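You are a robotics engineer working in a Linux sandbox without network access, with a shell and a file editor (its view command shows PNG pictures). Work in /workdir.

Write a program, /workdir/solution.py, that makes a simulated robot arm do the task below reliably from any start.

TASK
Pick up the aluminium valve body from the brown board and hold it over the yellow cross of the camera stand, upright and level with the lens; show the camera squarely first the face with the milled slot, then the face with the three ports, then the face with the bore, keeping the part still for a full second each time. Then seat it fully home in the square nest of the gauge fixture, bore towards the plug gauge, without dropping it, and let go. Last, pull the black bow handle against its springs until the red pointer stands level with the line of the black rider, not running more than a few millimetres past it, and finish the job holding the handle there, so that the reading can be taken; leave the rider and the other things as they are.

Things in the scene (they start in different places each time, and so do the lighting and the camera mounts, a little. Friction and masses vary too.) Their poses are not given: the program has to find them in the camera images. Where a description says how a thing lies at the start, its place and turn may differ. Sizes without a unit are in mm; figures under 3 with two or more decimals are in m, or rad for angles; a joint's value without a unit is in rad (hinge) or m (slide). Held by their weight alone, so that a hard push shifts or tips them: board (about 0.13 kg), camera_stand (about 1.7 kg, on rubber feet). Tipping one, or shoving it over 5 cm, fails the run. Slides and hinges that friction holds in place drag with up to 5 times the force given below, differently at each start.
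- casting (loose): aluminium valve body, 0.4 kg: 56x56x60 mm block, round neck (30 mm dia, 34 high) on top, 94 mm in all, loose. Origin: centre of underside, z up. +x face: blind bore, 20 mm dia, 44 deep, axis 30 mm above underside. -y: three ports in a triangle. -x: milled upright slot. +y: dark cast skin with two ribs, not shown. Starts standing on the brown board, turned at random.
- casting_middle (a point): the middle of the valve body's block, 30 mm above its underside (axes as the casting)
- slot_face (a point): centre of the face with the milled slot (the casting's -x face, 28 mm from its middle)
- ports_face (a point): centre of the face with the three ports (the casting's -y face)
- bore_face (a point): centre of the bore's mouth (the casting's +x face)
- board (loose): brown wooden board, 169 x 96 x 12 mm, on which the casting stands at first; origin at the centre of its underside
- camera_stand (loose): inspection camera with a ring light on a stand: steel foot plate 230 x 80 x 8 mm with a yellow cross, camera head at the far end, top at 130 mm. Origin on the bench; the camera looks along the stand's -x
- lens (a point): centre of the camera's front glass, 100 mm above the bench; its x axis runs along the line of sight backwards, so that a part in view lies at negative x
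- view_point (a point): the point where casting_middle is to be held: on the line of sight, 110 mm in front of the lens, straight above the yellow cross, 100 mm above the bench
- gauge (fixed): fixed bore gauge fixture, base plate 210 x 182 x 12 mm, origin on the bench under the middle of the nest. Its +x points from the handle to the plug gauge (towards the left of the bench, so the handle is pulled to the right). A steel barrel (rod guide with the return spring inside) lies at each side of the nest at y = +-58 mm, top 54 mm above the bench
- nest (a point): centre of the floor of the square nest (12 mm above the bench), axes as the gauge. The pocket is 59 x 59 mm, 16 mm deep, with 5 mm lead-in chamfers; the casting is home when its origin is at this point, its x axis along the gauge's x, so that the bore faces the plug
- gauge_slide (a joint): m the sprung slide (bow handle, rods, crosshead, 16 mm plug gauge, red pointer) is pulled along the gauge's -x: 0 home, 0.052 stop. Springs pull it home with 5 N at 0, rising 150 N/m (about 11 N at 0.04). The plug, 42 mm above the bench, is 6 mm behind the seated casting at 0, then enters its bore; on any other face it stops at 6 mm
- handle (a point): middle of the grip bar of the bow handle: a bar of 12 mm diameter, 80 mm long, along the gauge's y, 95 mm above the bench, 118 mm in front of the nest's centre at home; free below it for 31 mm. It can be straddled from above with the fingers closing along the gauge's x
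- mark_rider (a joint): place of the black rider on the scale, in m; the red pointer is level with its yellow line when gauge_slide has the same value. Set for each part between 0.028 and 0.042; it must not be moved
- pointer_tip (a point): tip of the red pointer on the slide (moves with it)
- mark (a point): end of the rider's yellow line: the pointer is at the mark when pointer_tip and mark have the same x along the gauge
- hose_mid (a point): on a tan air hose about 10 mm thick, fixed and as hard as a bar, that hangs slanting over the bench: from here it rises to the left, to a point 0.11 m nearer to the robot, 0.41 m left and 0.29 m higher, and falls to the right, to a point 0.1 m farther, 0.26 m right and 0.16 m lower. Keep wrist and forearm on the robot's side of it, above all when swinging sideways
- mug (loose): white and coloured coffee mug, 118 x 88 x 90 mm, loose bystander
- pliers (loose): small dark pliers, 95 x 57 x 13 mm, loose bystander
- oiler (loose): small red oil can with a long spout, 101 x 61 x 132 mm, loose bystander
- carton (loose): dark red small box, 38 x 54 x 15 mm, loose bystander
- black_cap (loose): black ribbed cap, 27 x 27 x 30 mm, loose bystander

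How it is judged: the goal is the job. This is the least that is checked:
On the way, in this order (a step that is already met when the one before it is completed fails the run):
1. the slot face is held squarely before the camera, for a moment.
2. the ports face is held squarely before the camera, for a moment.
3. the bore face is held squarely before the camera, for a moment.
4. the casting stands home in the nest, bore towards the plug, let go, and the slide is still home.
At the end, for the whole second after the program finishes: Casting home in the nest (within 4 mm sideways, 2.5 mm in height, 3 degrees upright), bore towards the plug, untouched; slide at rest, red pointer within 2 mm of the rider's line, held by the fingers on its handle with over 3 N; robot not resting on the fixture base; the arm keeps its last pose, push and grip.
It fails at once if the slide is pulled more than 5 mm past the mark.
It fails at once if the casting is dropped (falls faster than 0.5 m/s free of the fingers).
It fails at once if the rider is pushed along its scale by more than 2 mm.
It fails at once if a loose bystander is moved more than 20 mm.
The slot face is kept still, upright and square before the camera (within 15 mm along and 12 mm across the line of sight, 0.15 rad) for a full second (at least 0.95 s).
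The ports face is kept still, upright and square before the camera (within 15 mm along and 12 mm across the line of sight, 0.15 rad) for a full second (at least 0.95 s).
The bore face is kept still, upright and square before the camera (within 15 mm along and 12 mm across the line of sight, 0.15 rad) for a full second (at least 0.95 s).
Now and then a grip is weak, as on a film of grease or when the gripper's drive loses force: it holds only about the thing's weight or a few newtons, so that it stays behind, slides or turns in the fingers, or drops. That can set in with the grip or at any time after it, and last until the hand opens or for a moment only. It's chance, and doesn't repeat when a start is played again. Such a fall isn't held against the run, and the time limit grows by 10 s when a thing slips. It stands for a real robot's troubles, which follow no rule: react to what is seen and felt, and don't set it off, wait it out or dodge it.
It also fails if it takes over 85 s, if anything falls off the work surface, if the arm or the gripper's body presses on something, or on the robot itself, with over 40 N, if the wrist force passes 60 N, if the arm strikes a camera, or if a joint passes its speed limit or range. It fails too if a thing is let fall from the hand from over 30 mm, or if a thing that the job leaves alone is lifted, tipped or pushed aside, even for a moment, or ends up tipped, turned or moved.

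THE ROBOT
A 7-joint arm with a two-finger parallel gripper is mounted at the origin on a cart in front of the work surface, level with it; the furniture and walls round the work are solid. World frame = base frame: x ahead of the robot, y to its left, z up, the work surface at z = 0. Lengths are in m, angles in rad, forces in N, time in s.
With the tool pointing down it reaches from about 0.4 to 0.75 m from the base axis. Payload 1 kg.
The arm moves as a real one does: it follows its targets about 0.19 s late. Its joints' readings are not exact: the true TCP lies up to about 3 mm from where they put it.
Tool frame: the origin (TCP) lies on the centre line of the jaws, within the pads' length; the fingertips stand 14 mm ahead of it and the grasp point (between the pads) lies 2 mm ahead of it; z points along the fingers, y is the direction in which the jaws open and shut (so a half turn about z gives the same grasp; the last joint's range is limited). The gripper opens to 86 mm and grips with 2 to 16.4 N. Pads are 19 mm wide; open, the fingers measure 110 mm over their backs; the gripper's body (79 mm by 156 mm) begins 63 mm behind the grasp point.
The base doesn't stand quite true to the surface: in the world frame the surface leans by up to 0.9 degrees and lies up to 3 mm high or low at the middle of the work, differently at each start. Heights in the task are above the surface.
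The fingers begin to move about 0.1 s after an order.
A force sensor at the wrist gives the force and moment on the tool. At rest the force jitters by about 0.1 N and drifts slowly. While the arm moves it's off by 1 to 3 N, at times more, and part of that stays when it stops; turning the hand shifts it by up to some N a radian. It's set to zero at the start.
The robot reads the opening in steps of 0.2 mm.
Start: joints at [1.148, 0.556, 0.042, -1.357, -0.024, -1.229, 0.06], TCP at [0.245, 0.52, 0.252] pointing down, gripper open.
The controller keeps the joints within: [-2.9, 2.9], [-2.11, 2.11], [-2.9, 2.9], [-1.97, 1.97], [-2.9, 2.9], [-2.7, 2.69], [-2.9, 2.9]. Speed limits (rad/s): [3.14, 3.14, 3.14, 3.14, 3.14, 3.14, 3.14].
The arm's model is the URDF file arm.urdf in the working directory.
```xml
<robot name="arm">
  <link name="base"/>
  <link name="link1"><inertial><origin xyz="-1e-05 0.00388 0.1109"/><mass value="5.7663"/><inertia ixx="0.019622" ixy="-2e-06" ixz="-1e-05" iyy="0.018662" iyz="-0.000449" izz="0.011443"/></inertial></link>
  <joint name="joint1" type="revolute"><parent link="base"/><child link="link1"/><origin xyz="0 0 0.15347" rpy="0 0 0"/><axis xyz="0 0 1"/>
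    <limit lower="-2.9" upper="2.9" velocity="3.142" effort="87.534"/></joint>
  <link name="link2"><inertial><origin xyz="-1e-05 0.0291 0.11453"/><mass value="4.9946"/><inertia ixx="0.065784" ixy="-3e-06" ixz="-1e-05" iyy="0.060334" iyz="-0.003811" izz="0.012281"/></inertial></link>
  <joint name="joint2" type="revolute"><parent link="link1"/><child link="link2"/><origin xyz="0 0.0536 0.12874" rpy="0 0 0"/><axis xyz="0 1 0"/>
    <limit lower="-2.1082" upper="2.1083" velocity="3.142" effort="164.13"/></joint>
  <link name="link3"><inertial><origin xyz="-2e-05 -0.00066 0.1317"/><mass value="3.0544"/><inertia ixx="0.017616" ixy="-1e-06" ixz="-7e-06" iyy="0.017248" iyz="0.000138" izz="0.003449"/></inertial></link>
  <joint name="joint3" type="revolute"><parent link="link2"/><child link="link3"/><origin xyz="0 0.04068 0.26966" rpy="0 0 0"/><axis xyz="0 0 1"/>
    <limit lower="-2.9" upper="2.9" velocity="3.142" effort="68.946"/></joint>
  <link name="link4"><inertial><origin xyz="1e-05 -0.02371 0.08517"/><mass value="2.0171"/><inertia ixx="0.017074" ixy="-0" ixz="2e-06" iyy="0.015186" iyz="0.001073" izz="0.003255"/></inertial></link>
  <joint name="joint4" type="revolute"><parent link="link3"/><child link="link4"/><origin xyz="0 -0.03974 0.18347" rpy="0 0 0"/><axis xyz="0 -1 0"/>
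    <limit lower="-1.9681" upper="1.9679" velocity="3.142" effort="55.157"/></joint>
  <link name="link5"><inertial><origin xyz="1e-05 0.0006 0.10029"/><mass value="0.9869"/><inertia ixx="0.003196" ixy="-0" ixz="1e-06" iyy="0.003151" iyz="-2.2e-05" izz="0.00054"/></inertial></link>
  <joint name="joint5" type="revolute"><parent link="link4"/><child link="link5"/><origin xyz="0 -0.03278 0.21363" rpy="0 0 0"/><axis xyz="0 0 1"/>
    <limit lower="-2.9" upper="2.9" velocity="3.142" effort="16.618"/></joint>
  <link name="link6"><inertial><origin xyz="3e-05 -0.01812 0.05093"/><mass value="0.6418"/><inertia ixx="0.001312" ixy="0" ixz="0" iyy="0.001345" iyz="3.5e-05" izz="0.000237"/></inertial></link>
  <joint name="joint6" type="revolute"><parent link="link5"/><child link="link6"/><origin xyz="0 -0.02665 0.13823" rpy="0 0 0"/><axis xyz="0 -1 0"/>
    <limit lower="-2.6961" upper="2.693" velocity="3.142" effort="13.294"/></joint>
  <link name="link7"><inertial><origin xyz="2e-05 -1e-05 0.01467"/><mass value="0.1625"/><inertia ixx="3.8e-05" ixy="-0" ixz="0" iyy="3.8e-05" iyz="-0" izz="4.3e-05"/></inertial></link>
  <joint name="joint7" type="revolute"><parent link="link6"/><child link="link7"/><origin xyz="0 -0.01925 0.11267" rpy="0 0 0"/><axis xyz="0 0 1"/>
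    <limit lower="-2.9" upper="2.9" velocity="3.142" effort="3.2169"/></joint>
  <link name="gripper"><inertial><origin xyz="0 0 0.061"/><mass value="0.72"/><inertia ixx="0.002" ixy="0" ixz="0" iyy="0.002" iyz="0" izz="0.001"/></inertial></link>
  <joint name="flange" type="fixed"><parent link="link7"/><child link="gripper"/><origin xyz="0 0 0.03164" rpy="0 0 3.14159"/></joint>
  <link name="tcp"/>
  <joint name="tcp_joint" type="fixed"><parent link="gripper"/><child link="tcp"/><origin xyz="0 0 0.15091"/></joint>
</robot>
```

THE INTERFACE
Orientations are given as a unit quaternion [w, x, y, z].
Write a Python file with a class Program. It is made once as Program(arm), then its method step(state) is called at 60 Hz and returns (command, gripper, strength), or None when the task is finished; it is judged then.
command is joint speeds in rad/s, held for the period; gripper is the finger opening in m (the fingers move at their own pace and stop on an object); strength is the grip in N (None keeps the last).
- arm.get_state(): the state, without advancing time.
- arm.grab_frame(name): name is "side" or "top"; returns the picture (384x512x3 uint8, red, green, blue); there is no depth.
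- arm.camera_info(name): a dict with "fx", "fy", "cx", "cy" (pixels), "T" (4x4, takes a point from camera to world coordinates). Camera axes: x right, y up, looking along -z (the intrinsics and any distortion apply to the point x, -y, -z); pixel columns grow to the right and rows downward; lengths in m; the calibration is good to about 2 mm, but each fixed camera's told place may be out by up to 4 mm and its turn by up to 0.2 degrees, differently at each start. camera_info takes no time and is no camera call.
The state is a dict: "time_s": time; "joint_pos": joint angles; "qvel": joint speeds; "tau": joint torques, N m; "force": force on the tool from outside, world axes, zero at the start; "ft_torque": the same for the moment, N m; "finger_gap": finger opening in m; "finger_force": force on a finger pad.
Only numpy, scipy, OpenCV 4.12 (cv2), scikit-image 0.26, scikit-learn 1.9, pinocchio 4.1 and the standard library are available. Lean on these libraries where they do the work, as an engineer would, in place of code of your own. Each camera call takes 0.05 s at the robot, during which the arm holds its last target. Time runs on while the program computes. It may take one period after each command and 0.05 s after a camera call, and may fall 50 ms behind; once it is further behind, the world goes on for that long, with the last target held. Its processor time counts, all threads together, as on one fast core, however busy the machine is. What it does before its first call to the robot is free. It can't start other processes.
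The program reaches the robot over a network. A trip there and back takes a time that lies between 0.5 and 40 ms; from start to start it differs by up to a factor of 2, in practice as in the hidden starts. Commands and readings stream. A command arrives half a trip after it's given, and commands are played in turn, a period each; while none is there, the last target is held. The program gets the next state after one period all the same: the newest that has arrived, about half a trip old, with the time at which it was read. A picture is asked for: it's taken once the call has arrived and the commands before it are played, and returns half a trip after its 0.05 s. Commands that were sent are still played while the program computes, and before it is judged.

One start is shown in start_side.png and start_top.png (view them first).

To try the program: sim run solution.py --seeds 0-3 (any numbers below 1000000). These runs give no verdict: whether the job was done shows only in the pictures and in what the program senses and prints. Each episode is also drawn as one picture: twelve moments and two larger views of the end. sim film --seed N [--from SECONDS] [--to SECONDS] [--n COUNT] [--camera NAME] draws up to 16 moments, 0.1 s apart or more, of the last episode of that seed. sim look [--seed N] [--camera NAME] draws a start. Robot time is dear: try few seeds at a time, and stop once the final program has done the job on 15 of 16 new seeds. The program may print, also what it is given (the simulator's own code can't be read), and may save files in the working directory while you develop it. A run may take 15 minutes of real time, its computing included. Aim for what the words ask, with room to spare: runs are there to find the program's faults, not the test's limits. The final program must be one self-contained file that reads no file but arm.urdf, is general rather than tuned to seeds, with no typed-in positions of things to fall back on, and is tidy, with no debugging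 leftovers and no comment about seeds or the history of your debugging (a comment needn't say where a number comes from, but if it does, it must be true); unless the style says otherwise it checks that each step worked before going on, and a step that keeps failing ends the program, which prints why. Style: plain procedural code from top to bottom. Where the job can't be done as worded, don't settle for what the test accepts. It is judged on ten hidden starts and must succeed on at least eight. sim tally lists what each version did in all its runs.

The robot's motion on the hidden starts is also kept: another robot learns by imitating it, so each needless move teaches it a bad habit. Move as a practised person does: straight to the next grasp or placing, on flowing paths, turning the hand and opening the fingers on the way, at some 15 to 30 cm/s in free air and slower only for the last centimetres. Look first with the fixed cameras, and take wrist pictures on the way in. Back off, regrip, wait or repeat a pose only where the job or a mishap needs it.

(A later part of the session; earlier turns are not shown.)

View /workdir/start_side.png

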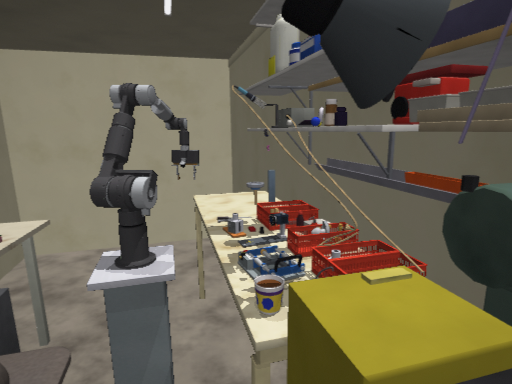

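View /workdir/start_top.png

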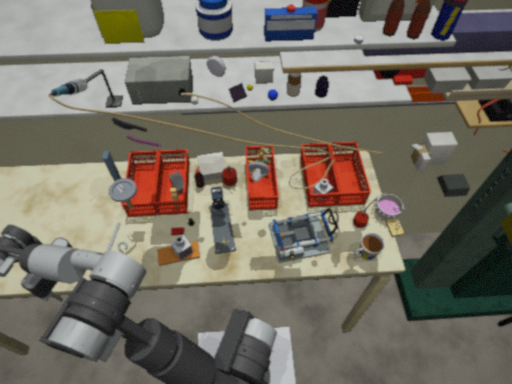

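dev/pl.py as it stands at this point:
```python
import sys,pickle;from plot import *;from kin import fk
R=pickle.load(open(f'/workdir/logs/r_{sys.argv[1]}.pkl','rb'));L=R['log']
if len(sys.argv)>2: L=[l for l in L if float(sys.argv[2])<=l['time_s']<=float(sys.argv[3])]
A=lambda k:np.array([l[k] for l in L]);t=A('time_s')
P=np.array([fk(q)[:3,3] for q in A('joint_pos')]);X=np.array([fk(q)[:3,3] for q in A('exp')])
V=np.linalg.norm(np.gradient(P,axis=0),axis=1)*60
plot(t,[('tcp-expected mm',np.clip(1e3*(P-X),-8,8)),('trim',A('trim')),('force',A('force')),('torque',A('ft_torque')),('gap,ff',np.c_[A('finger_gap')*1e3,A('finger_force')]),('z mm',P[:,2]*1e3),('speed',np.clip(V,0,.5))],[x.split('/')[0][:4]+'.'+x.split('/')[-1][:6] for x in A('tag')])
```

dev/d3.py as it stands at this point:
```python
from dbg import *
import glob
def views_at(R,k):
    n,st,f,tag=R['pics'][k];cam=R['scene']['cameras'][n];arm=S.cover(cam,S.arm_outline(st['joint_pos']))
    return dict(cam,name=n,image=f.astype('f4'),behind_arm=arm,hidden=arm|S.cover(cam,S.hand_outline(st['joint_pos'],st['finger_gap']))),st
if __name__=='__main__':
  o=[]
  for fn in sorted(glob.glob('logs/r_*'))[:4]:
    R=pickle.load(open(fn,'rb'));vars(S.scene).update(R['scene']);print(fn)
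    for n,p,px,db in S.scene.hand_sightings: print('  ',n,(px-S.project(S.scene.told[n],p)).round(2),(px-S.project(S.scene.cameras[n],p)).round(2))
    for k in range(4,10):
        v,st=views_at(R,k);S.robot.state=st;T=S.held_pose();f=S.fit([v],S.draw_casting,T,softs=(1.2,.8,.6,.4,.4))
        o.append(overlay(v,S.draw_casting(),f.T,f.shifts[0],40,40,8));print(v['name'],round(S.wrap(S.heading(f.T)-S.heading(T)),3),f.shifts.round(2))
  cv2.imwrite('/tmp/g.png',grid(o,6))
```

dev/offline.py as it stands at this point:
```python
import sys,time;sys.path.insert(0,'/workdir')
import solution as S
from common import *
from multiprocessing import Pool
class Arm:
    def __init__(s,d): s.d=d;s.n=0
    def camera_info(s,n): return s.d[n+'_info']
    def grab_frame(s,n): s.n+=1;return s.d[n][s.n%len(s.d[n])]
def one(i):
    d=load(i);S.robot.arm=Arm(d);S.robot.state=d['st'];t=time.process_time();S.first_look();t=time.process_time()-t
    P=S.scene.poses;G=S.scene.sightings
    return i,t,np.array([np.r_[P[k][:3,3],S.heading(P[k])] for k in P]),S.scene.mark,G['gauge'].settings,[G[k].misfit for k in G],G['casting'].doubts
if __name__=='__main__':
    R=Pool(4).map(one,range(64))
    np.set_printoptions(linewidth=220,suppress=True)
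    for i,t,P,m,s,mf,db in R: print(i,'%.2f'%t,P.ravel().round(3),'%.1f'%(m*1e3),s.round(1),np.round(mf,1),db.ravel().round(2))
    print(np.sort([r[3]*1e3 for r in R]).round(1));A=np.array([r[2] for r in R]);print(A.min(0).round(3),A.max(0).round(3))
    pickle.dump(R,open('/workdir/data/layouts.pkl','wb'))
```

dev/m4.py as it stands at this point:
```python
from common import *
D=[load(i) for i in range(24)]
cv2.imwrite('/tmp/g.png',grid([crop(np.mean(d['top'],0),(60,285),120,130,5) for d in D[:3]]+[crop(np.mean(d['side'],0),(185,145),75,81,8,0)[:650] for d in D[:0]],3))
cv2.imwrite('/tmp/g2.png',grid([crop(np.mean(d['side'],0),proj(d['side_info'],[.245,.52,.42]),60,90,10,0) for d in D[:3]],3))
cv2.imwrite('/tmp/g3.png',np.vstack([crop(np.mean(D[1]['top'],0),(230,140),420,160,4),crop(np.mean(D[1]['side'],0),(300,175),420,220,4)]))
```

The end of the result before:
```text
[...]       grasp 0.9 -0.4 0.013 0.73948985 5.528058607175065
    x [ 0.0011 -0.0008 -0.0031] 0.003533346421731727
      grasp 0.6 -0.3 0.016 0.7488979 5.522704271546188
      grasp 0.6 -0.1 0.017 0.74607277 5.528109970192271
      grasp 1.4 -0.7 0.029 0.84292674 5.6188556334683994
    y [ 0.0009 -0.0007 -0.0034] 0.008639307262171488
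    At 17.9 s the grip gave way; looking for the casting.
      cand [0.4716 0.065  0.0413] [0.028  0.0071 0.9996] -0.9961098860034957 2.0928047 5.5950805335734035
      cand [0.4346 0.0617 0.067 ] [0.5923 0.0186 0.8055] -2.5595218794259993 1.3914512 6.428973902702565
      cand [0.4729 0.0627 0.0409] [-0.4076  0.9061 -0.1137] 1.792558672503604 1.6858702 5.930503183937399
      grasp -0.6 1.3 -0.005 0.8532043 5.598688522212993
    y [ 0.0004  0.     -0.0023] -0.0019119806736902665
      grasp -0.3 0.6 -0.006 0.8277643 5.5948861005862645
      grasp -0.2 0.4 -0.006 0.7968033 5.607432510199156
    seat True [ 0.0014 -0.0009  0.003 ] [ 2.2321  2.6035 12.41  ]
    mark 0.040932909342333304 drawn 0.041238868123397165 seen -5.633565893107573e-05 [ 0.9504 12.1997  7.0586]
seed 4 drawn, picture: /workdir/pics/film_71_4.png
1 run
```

```bash
cd /workdir && python3 dev/pl.py 1688495564; cp /tmp/p.png /tmp/p2.png; python3 dev/pl.py 1647024384; cat > dev/d4.py <<'E'
from d3 import *
R=pickle.load(open('logs/r_1688495564.pkl','rb'));o=[]
for k,p in enumerate(R['pics']):
    if p[0]=='side' and k>3:
        v,st=views_at(R,k);c=S.tool_pose(st['joint_pos'])[:3,3]-[0,0,.045];x=crop(v['image'],S.project(v,c),32,40,9,cv2.INTER_NEAREST);cv2.putText(x,'%.1f'%st['time_s'],(3,15),0,.5,(0,0,255));o.append(x)
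cv2.imwrite('/tmp/g.png',grid(o,6))
E
python3 dev/d4.py
```

View /tmp/p.png

View /tmp/p2.png

View /tmp/g.png

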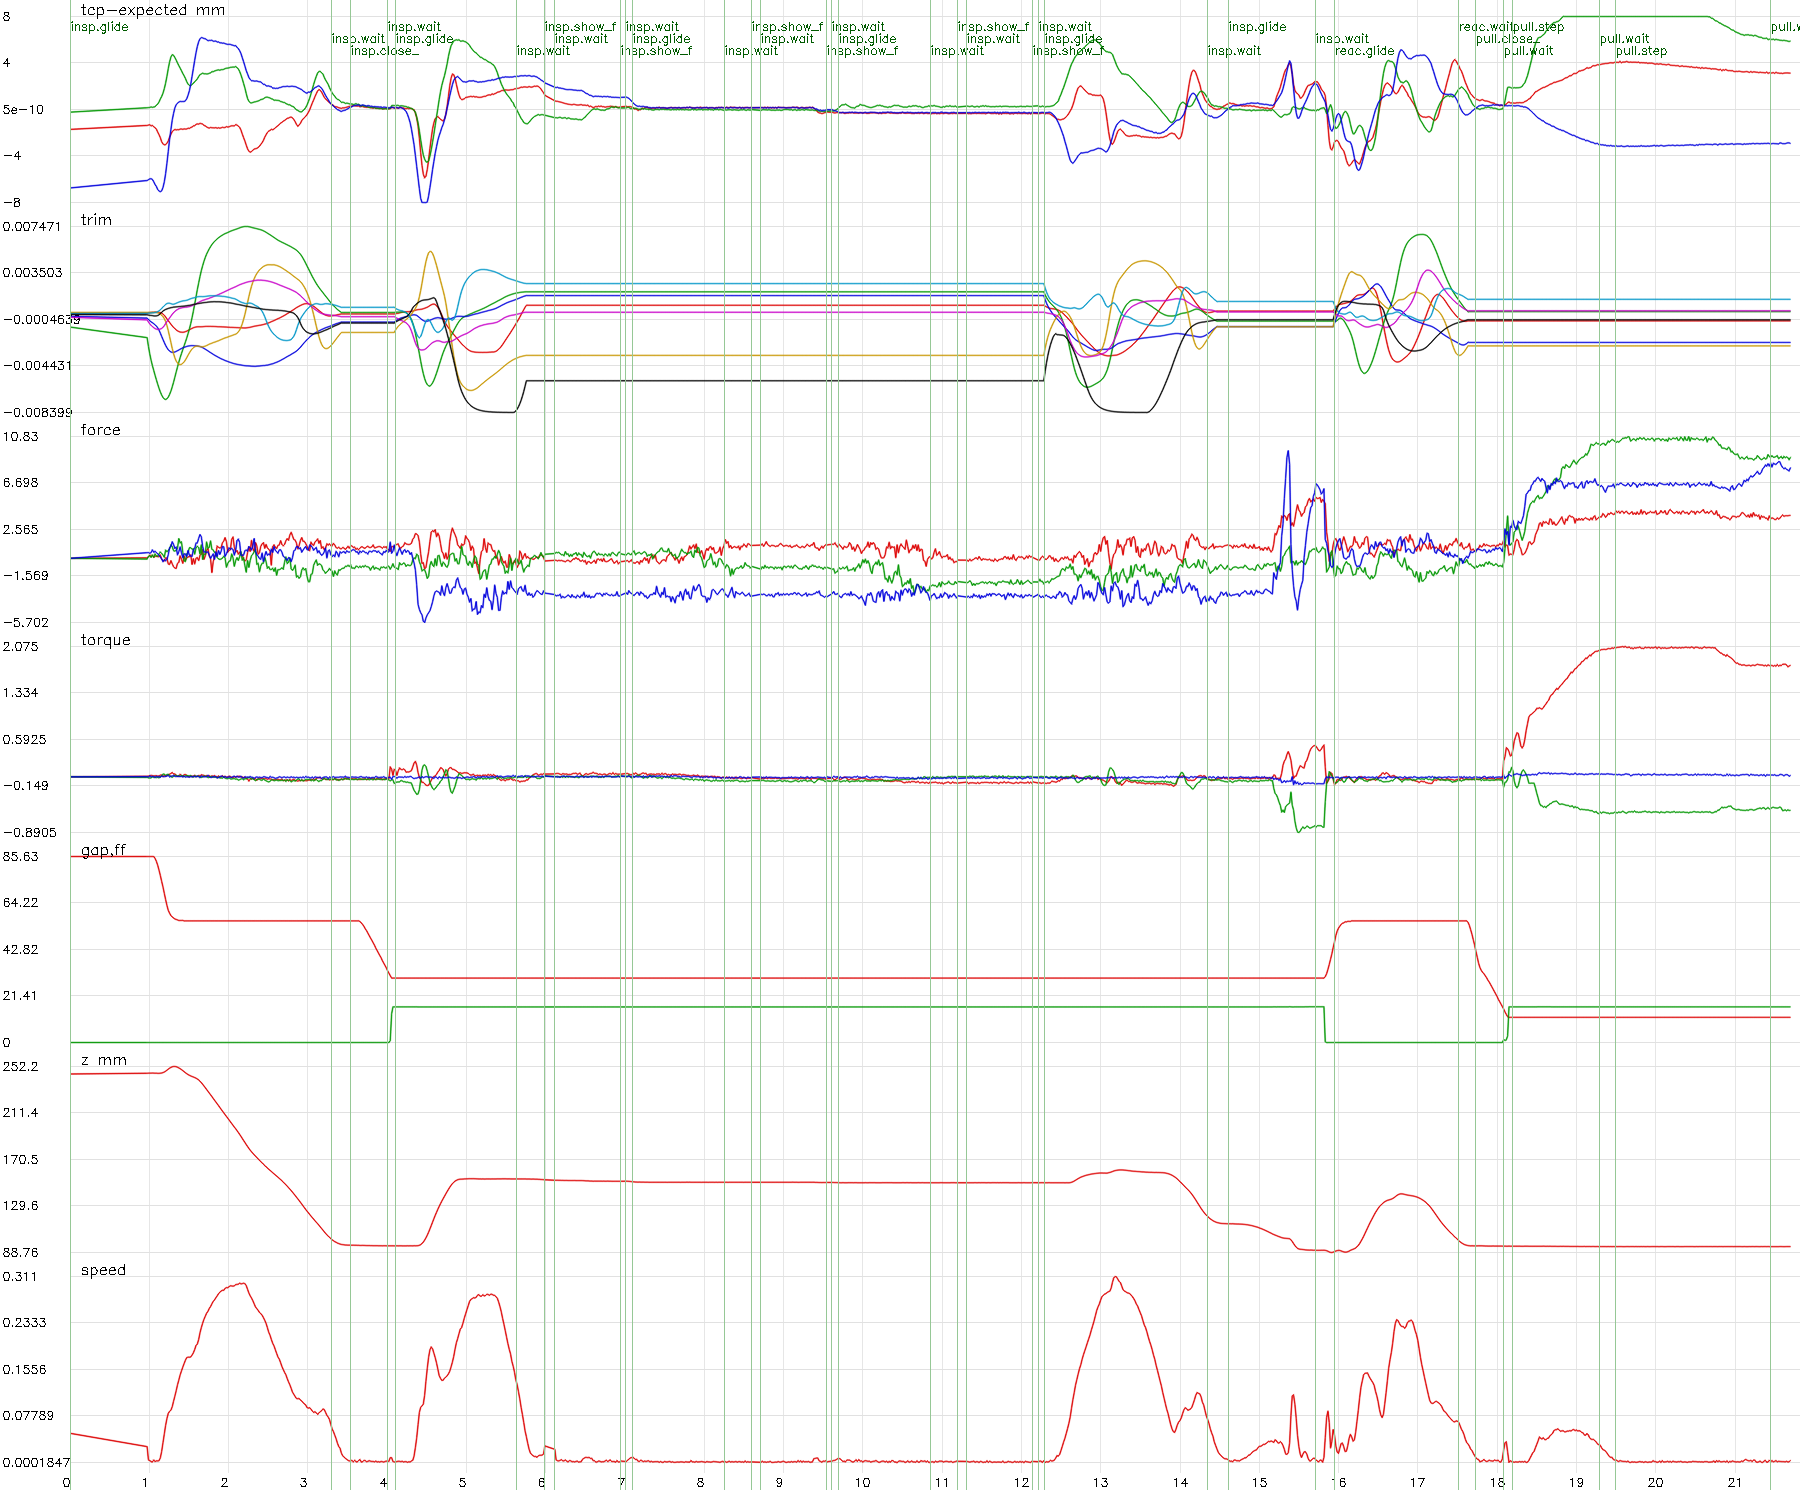

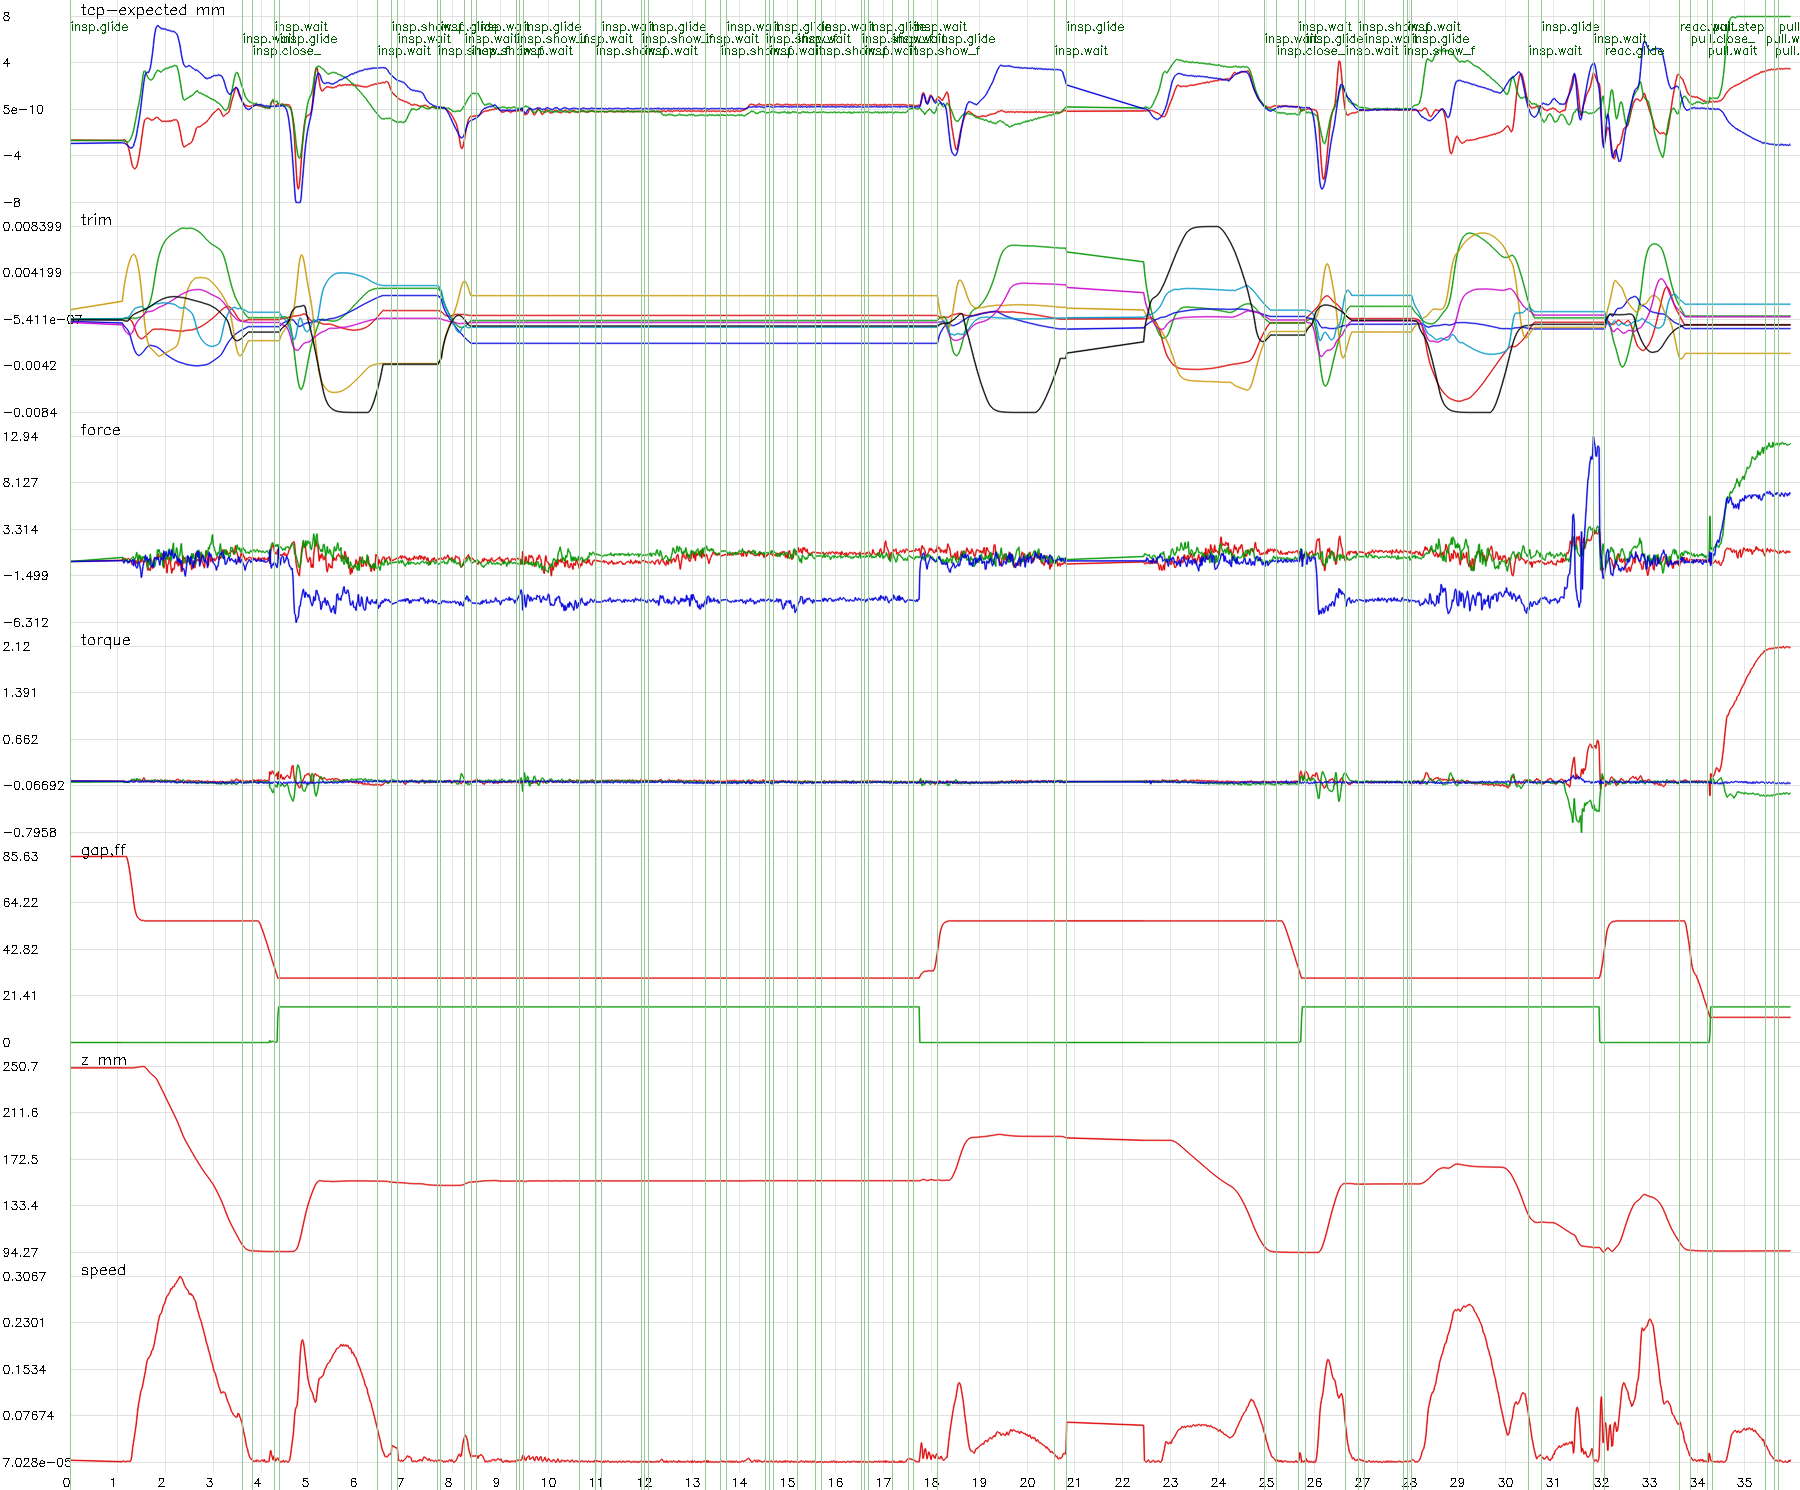

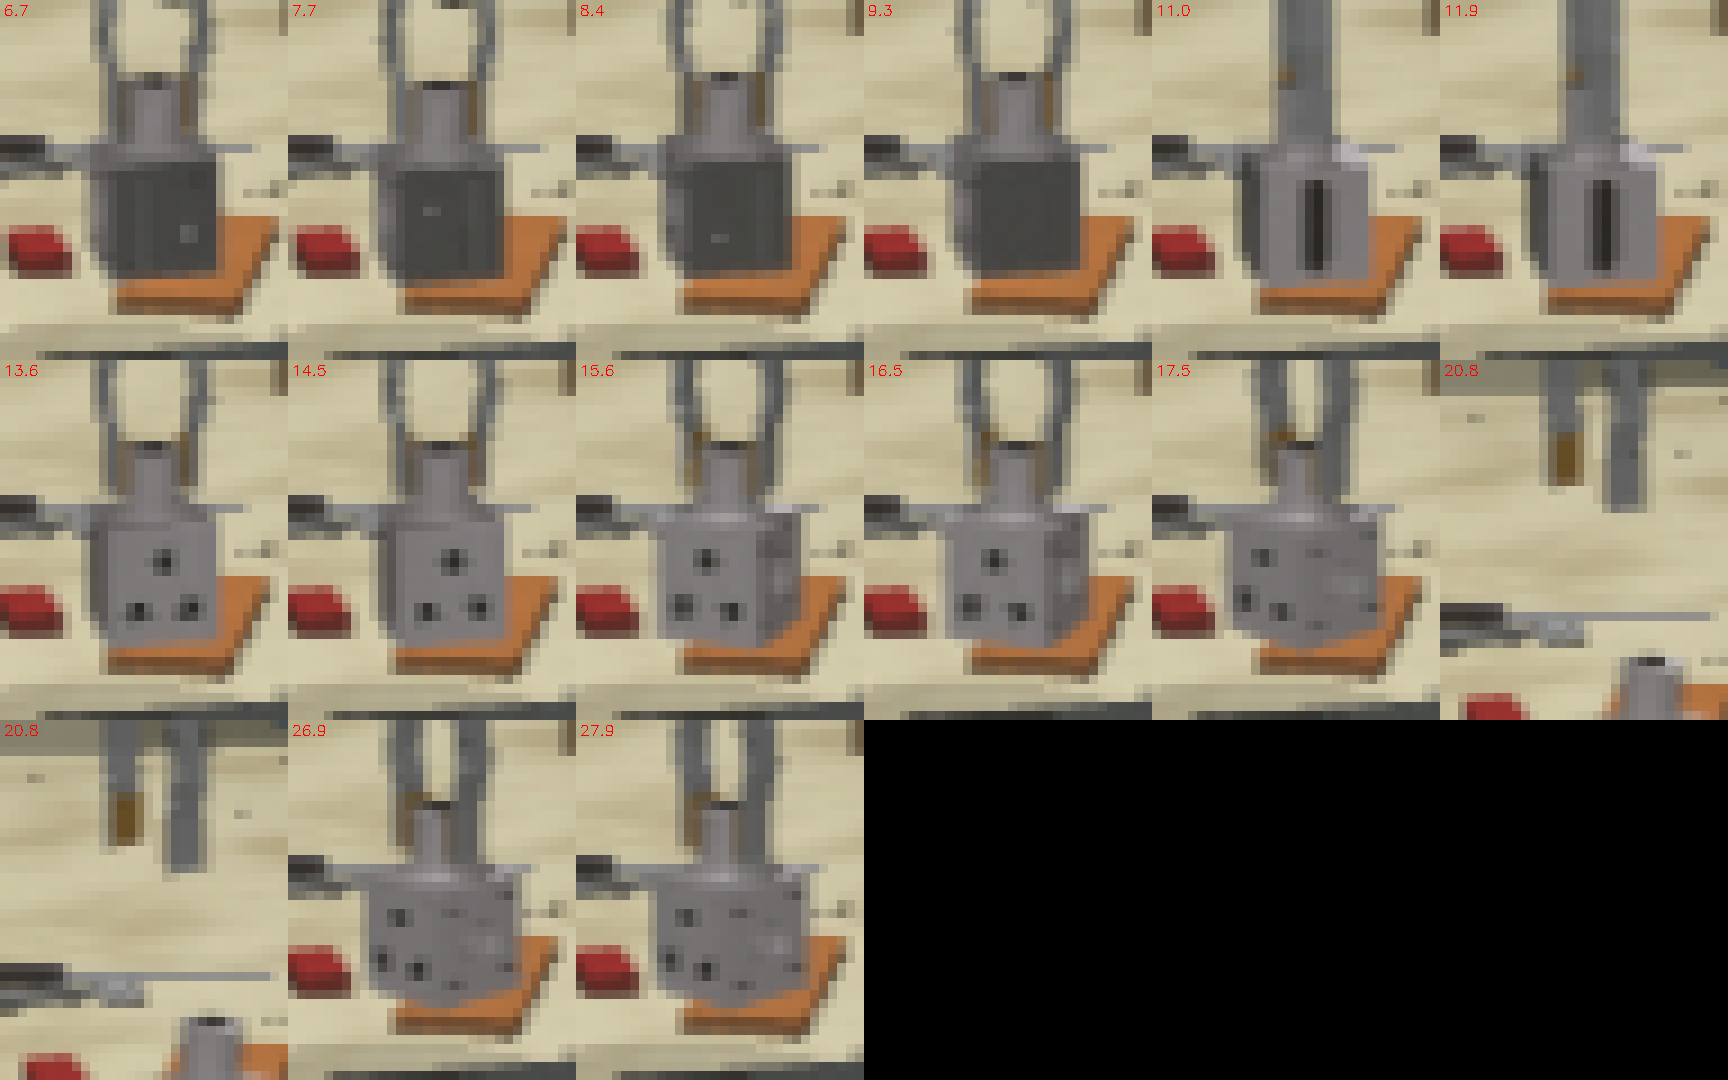

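```bash
cd /workdir && cat > dev/geo5.py <<'E'
from d3 import *
from multiprocessing import Pool
box,rod=S.box,S.rod
def one(a):
    V,mk,g,keys,T,axes=a
    M=mk(g);f=S.fit(V,lambda:M,T,axes,softs=(1.2,.8,.6,.4,.4,.3,.3));T=f.T
    var=[(M,S.turned(T,.05*np.array(x))) for x in axes];p0=len(var)
    sg=np.random.default_rng().choice([-1,1],len(keys))
    var+=[(mk(dict(g,**{k:g[k]+1.*s})),T) for k,s in zip(keys,sg)]
    n=len(V);m=2*n+len(var);Hh=np.zeros((m,m));b=np.zeros(m);S_=np.r_[np.ones(2+p0),sg]
    for i,v in enumerate(V):
        h,bb,cost=S.compare(v,f.shifts[i],M,T,var,.3)
        ix=[2*i,2*i+1]+list(range(2*n,m));Hh[np.ix_(ix,ix)]+=h*S_*S_[:,None];b[ix]+=bb*S_
    p=m-len(keys);K=np.linalg.solve(Hh[:p,:p]+1e-3*np.eye(p),Hh[:p,p:])
    return Hh[p:,p:]-Hh[p:,:p]@K,b[p:]-K.T@b[:p],f
def optimise(items,mk,g,iters,axes,fixed=()):
    keys=[k for k in g if k not in fixed];g=dict(g)
    with Pool(4) as P:
        for it in range(iters):
            r=P.map(one,[(V,mk,g,keys,T,axes) for V,T in items])
            Hh=sum(x[0] for x in r);b=sum(x[1] for x in r);fs=[x[2] for x in r]
            x=np.clip(np.linalg.solve(Hh+np.eye(len(keys))*.3,b)*1.2,-2,2)
            for k,v in zip(keys,x): g[k]=round(float(g[k]+v),2)
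            if it%4==0 or it==iters-1: print(it,np.mean([f.misfit for f in fs]).round(4),np.abs(x).max().round(2),flush=True)
    print({k:round(v,1) for k,v in g.items()});return g,fs
C=dict(sw=6,sz0=-23,sz1=22,sd=3,hr=7,pr=5.2,px=13,pz0=-13,pz1=11.5,ts=3,tk=5.8,tb=9.5,ky=28.3,tw=9,kw=28.1)
def casting(g):
    g=type('o',(),g);d=-28+g.sd
    return [box('m',d,28,-28,28,-30,30),box('m',-28,d,g.sw,28,-30,30),box('m',-28,d,-g.sw,-28,-30,30),box('m',-28,d,-g.sw,g.sw,g.sz1,30),box('m',-28,d,-g.sw,g.sw,-30,g.sz0),
      rod('m',(0,0,30),(0,0,64),15),rod('m',(0,0,64),(0,0,64.2),g.hr,.15),
      box('m',d-.2,d,-g.sw,g.sw,g.sz0,g.sz1,g.ts/10),rod('m',(28,0,0),(28.2,0,0),10,g.tb/10),box('m',-27.5,27.5,27,g.ky,-29.5,29.5,g.tk/10)]+[
      rod('m',(x,-28,z),(x,-28.2,z),g.pr,.3) for x,z in((0,g.pz1),(-g.px,g.pz0),(g.px,g.pz0))]
H=dict(x=0,w=22,y=78,cr=17,z0=-149,z1=-79,rim=2.3,wr=24.5,wz=-180.5,ar=25.4,az=-266,cx0=-53,cw=10.7,cz0=-98.5,cz1=-69.5,lz=.4,ex=-44,er=10,ez0=-85,ez1=-66)
def hand(g):
    g=type('o',(),g);M=[rod('flange',(0,0,g.wz),(0,0,g.z0),g.wr),rod('body',(0,0,g.az),(0,0,g.wz),g.ar),box('br',g.cx0,-20,-g.cw,g.cw,g.cz0,g.cz1-12),rod('body',(g.ex,0,g.ez0),(g.ex,0,g.ez1),g.er)]
    for k,lid in((-1,'l'),(1,'r')):
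      for m,e,z0,z1 in(('body',0,g.z0,g.z1),(lid,g.rim,g.z0-abs(g.lz),g.z0)):
        M+=[box(m,g.x-g.w+e,g.x+g.w-e,0,k*(g.y-g.cr),z0,z1),box(m,g.x-g.w+g.cr,g.x+g.w-g.cr,0,k*(g.y-e),z0,z1)]+[rod(m,(g.x+j*(g.w-g.cr),k*(g.y-g.cr),z0),(g.x+j*(g.w-g.cr),k*(g.y-g.cr),z1),g.cr-e) for j in(-1,1)]
    return M
def start_views(i):
    d=load(i);st=d['st'];V=[]
    for n in('top','side'):
        cam=d[n+'_info'];arm=S.cover(cam,S.arm_outline(st['joint_pos']));V.append(dict(cam,name=n,image=np.mean(d[n],0).astype('f4'),behind_arm=arm,hidden=arm))
    return V,st
if __name__=='__main__':
    from offline import Arm
    ci=[];hi=[];held=[]
    for i in range(40):
        d=load(i);S.robot.arm=Arm(d);S.robot.state=d['st'];T,_=S.first_look();V=S.look(frames=3);ci.append((V,T))
        if i<16: hi.append(([dict(v,hidden=v['behind_arm']) for v in V],S.tool_pose(d['st']['joint_pos'])))
    for fn in sorted(glob.glob('logs/r_*')):
        R=pickle.load(open(fn,'rb'));vars(S.scene).update(R['scene']);P=R['pics']
        for k in range(4,len(P)-1):
            if P[k][0]=='top' and P[k+1][0]=='side' and P[k][1]['finger_gap']<.035:
                V=[views_at(R,k)[0],views_at(R,k+1)[0]];S.robot.state=P[k][1]
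                hi.append(([dict(v,hidden=v['behind_arm']) for v in V],S.hand_pose()));ci.append((V[1:],S.held_pose()))
    c,fs=optimise(ci,casting,C,12,[S.UP],('kw','tw'))
    print(np.round([[S.heading(T),S.wrap(S.heading(f.T)-S.heading(T))] for (V,T),f in zip(ci,fs)][40:],3).T)
    h,fs=optimise(hi,hand,H,12,[],('lz',))
    print(np.round([f.shifts.ravel() for f in fs],2));pickle.dump((c,h),open('data/ch.pkl','wb'))
    cv2.imwrite('/tmp/g.png',grid([overlay(v,hand(h),hi[i][1],s,64,64,5,S.place(hi[i][1],(0,0,-130))) for i in (16,17,18,19,20,21) for v,s in zip(hi[i][0],fs[i].shifts)],6))
E
export OMP_NUM_THREADS=1 OPENBLAS_NUM_THREADS=1; time python3 dev/geo5.py
```

View /tmp/g.png

```text
0 5.3356 1.33
4 5.3118 0.27
8 5.3127 0.1
11 5.314 0.17
{'sw': 6.1, 'sz0': -23.3, 'sz1': 22.2, 'sd': -0.1, 'hr': 7.0, 'pr': 5.1, 'px': 13.0, 'pz0': -12.4, 'pz1': 12.6, 'ts': 3.5, 'tk': 5.7, 'tb': 11.2, 'ky': 28.3, 'tw': 9, 'kw': 28.1}
[[ 2.964  1.415 -0.149  3.127  1.564  0.012  3.134  1.572  0.019  2.995
   1.443 -0.125  2.969  1.42  -0.147  3.12   3.132  1.564 -0.013 -0.617
  -1.019 -1.019]
 [-0.05  -0.009 -0.01  -0.013 -0.013 -0.006 -0.008  0.024 -0.008 -0.04
   0.016  0.01  -0.004 -0.011  0.026 -0.014  0.015  0.009  0.016  0.017
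   0.026  0.022]]
0 5.1187 1.13
4 5.0705 1.68
8 5.0589 0.43
11 5.053 0.24
{'x': -0.0, 'w': 21.7, 'y': 76.7, 'cr': 17.2, 'z0': -147.8, 'z1': -78.6, 'rim': 2.0, 'wr': 24.6, 'wz': -180.7, 'ar': 25.8, 'az': -257.1, 'cx0': -54.4, 'cw': 11.0, 'cz0': -97.2, 'cz1': -66.7, 'lz': 0.4, 'ex': -40.9, 'er': 10.8, 'ez0': -83.4, 'ez1': -64.8}
[[-0.99 -0.26 -0.25  0.09]
 [-0.63 -1.83  1.26  0.28]
 [ 0.04 -0.38  0.01  0.17]
 [-0.4  -1.51  0.84 -0.09]
 [ 0.14 -0.08 -0.27 -0.06]
 [ 0.19 -0.45 -0.35  0.12]
 [-0.42 -0.48  0.2   0.25]
 [-0.47 -2.72 -0.04 -0.53]
 [-0.29 -0.21  0.27  0.1 ]
 [-0.12 -1.19  0.15  0.09]
 [-0.51 -0.5   0.13  0.22]
 [-0.28 -0.57  0.04  0.03]
 [ 0.29 -0.4  -0.65 -0.19]
 [-0.35 -0.5   0.22 -0.05]
 [-1.83 -0.3  -0.4   0.01]
 [-0.79 -0.43  0.03  0.16]
 [ 0.19 -0.69  0.16 -0.02]
 [ 0.   -0.52  0.23  0.2 ]
 [ 0.37 -0.63  0.19  0.43]
 [ 0.08 -0.23 -0.41 -0.4 ]
 [ 0.04 -0.32 -0.09  0.1 ]
 [ 0.22 -0.08  0.25  0.05]
 [ 0.22 -0.05 -0.23 -0.31]
 [-0.27 -0.3   0.    0.02]
 [ 0.24 -0.05  0.03  0.24]
 [-0.11 -0.29 -0.25 -0.28]
 [-0.18 -0.47 -0.04  0.11]
 [ 0.01 -0.24 -0.09  0.17]
 [ 0.   -0.84 -0.07  0.16]
 [-0.19 -0.69  0.04  0.24]
 [ 0.26 -0.68  0.07  0.38]
 [ 0.19  0.41 -0.19 -0.24]
 [ 0.27  0.37 -0.17 -0.3 ]
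 [ 0.05 -0.14 -0.15 -0.01]
 [ 0.14  0.22  0.08  0.11]
 [-0.1  -0.01  0.09  0.1 ]
 [ 0.04 -0.12  0.04 -0.04]
 [ 0.08 -0.2  -0.08 -0.01]]

real	1m6.221s
user	2m21.793s
sys	0m5.945s
```

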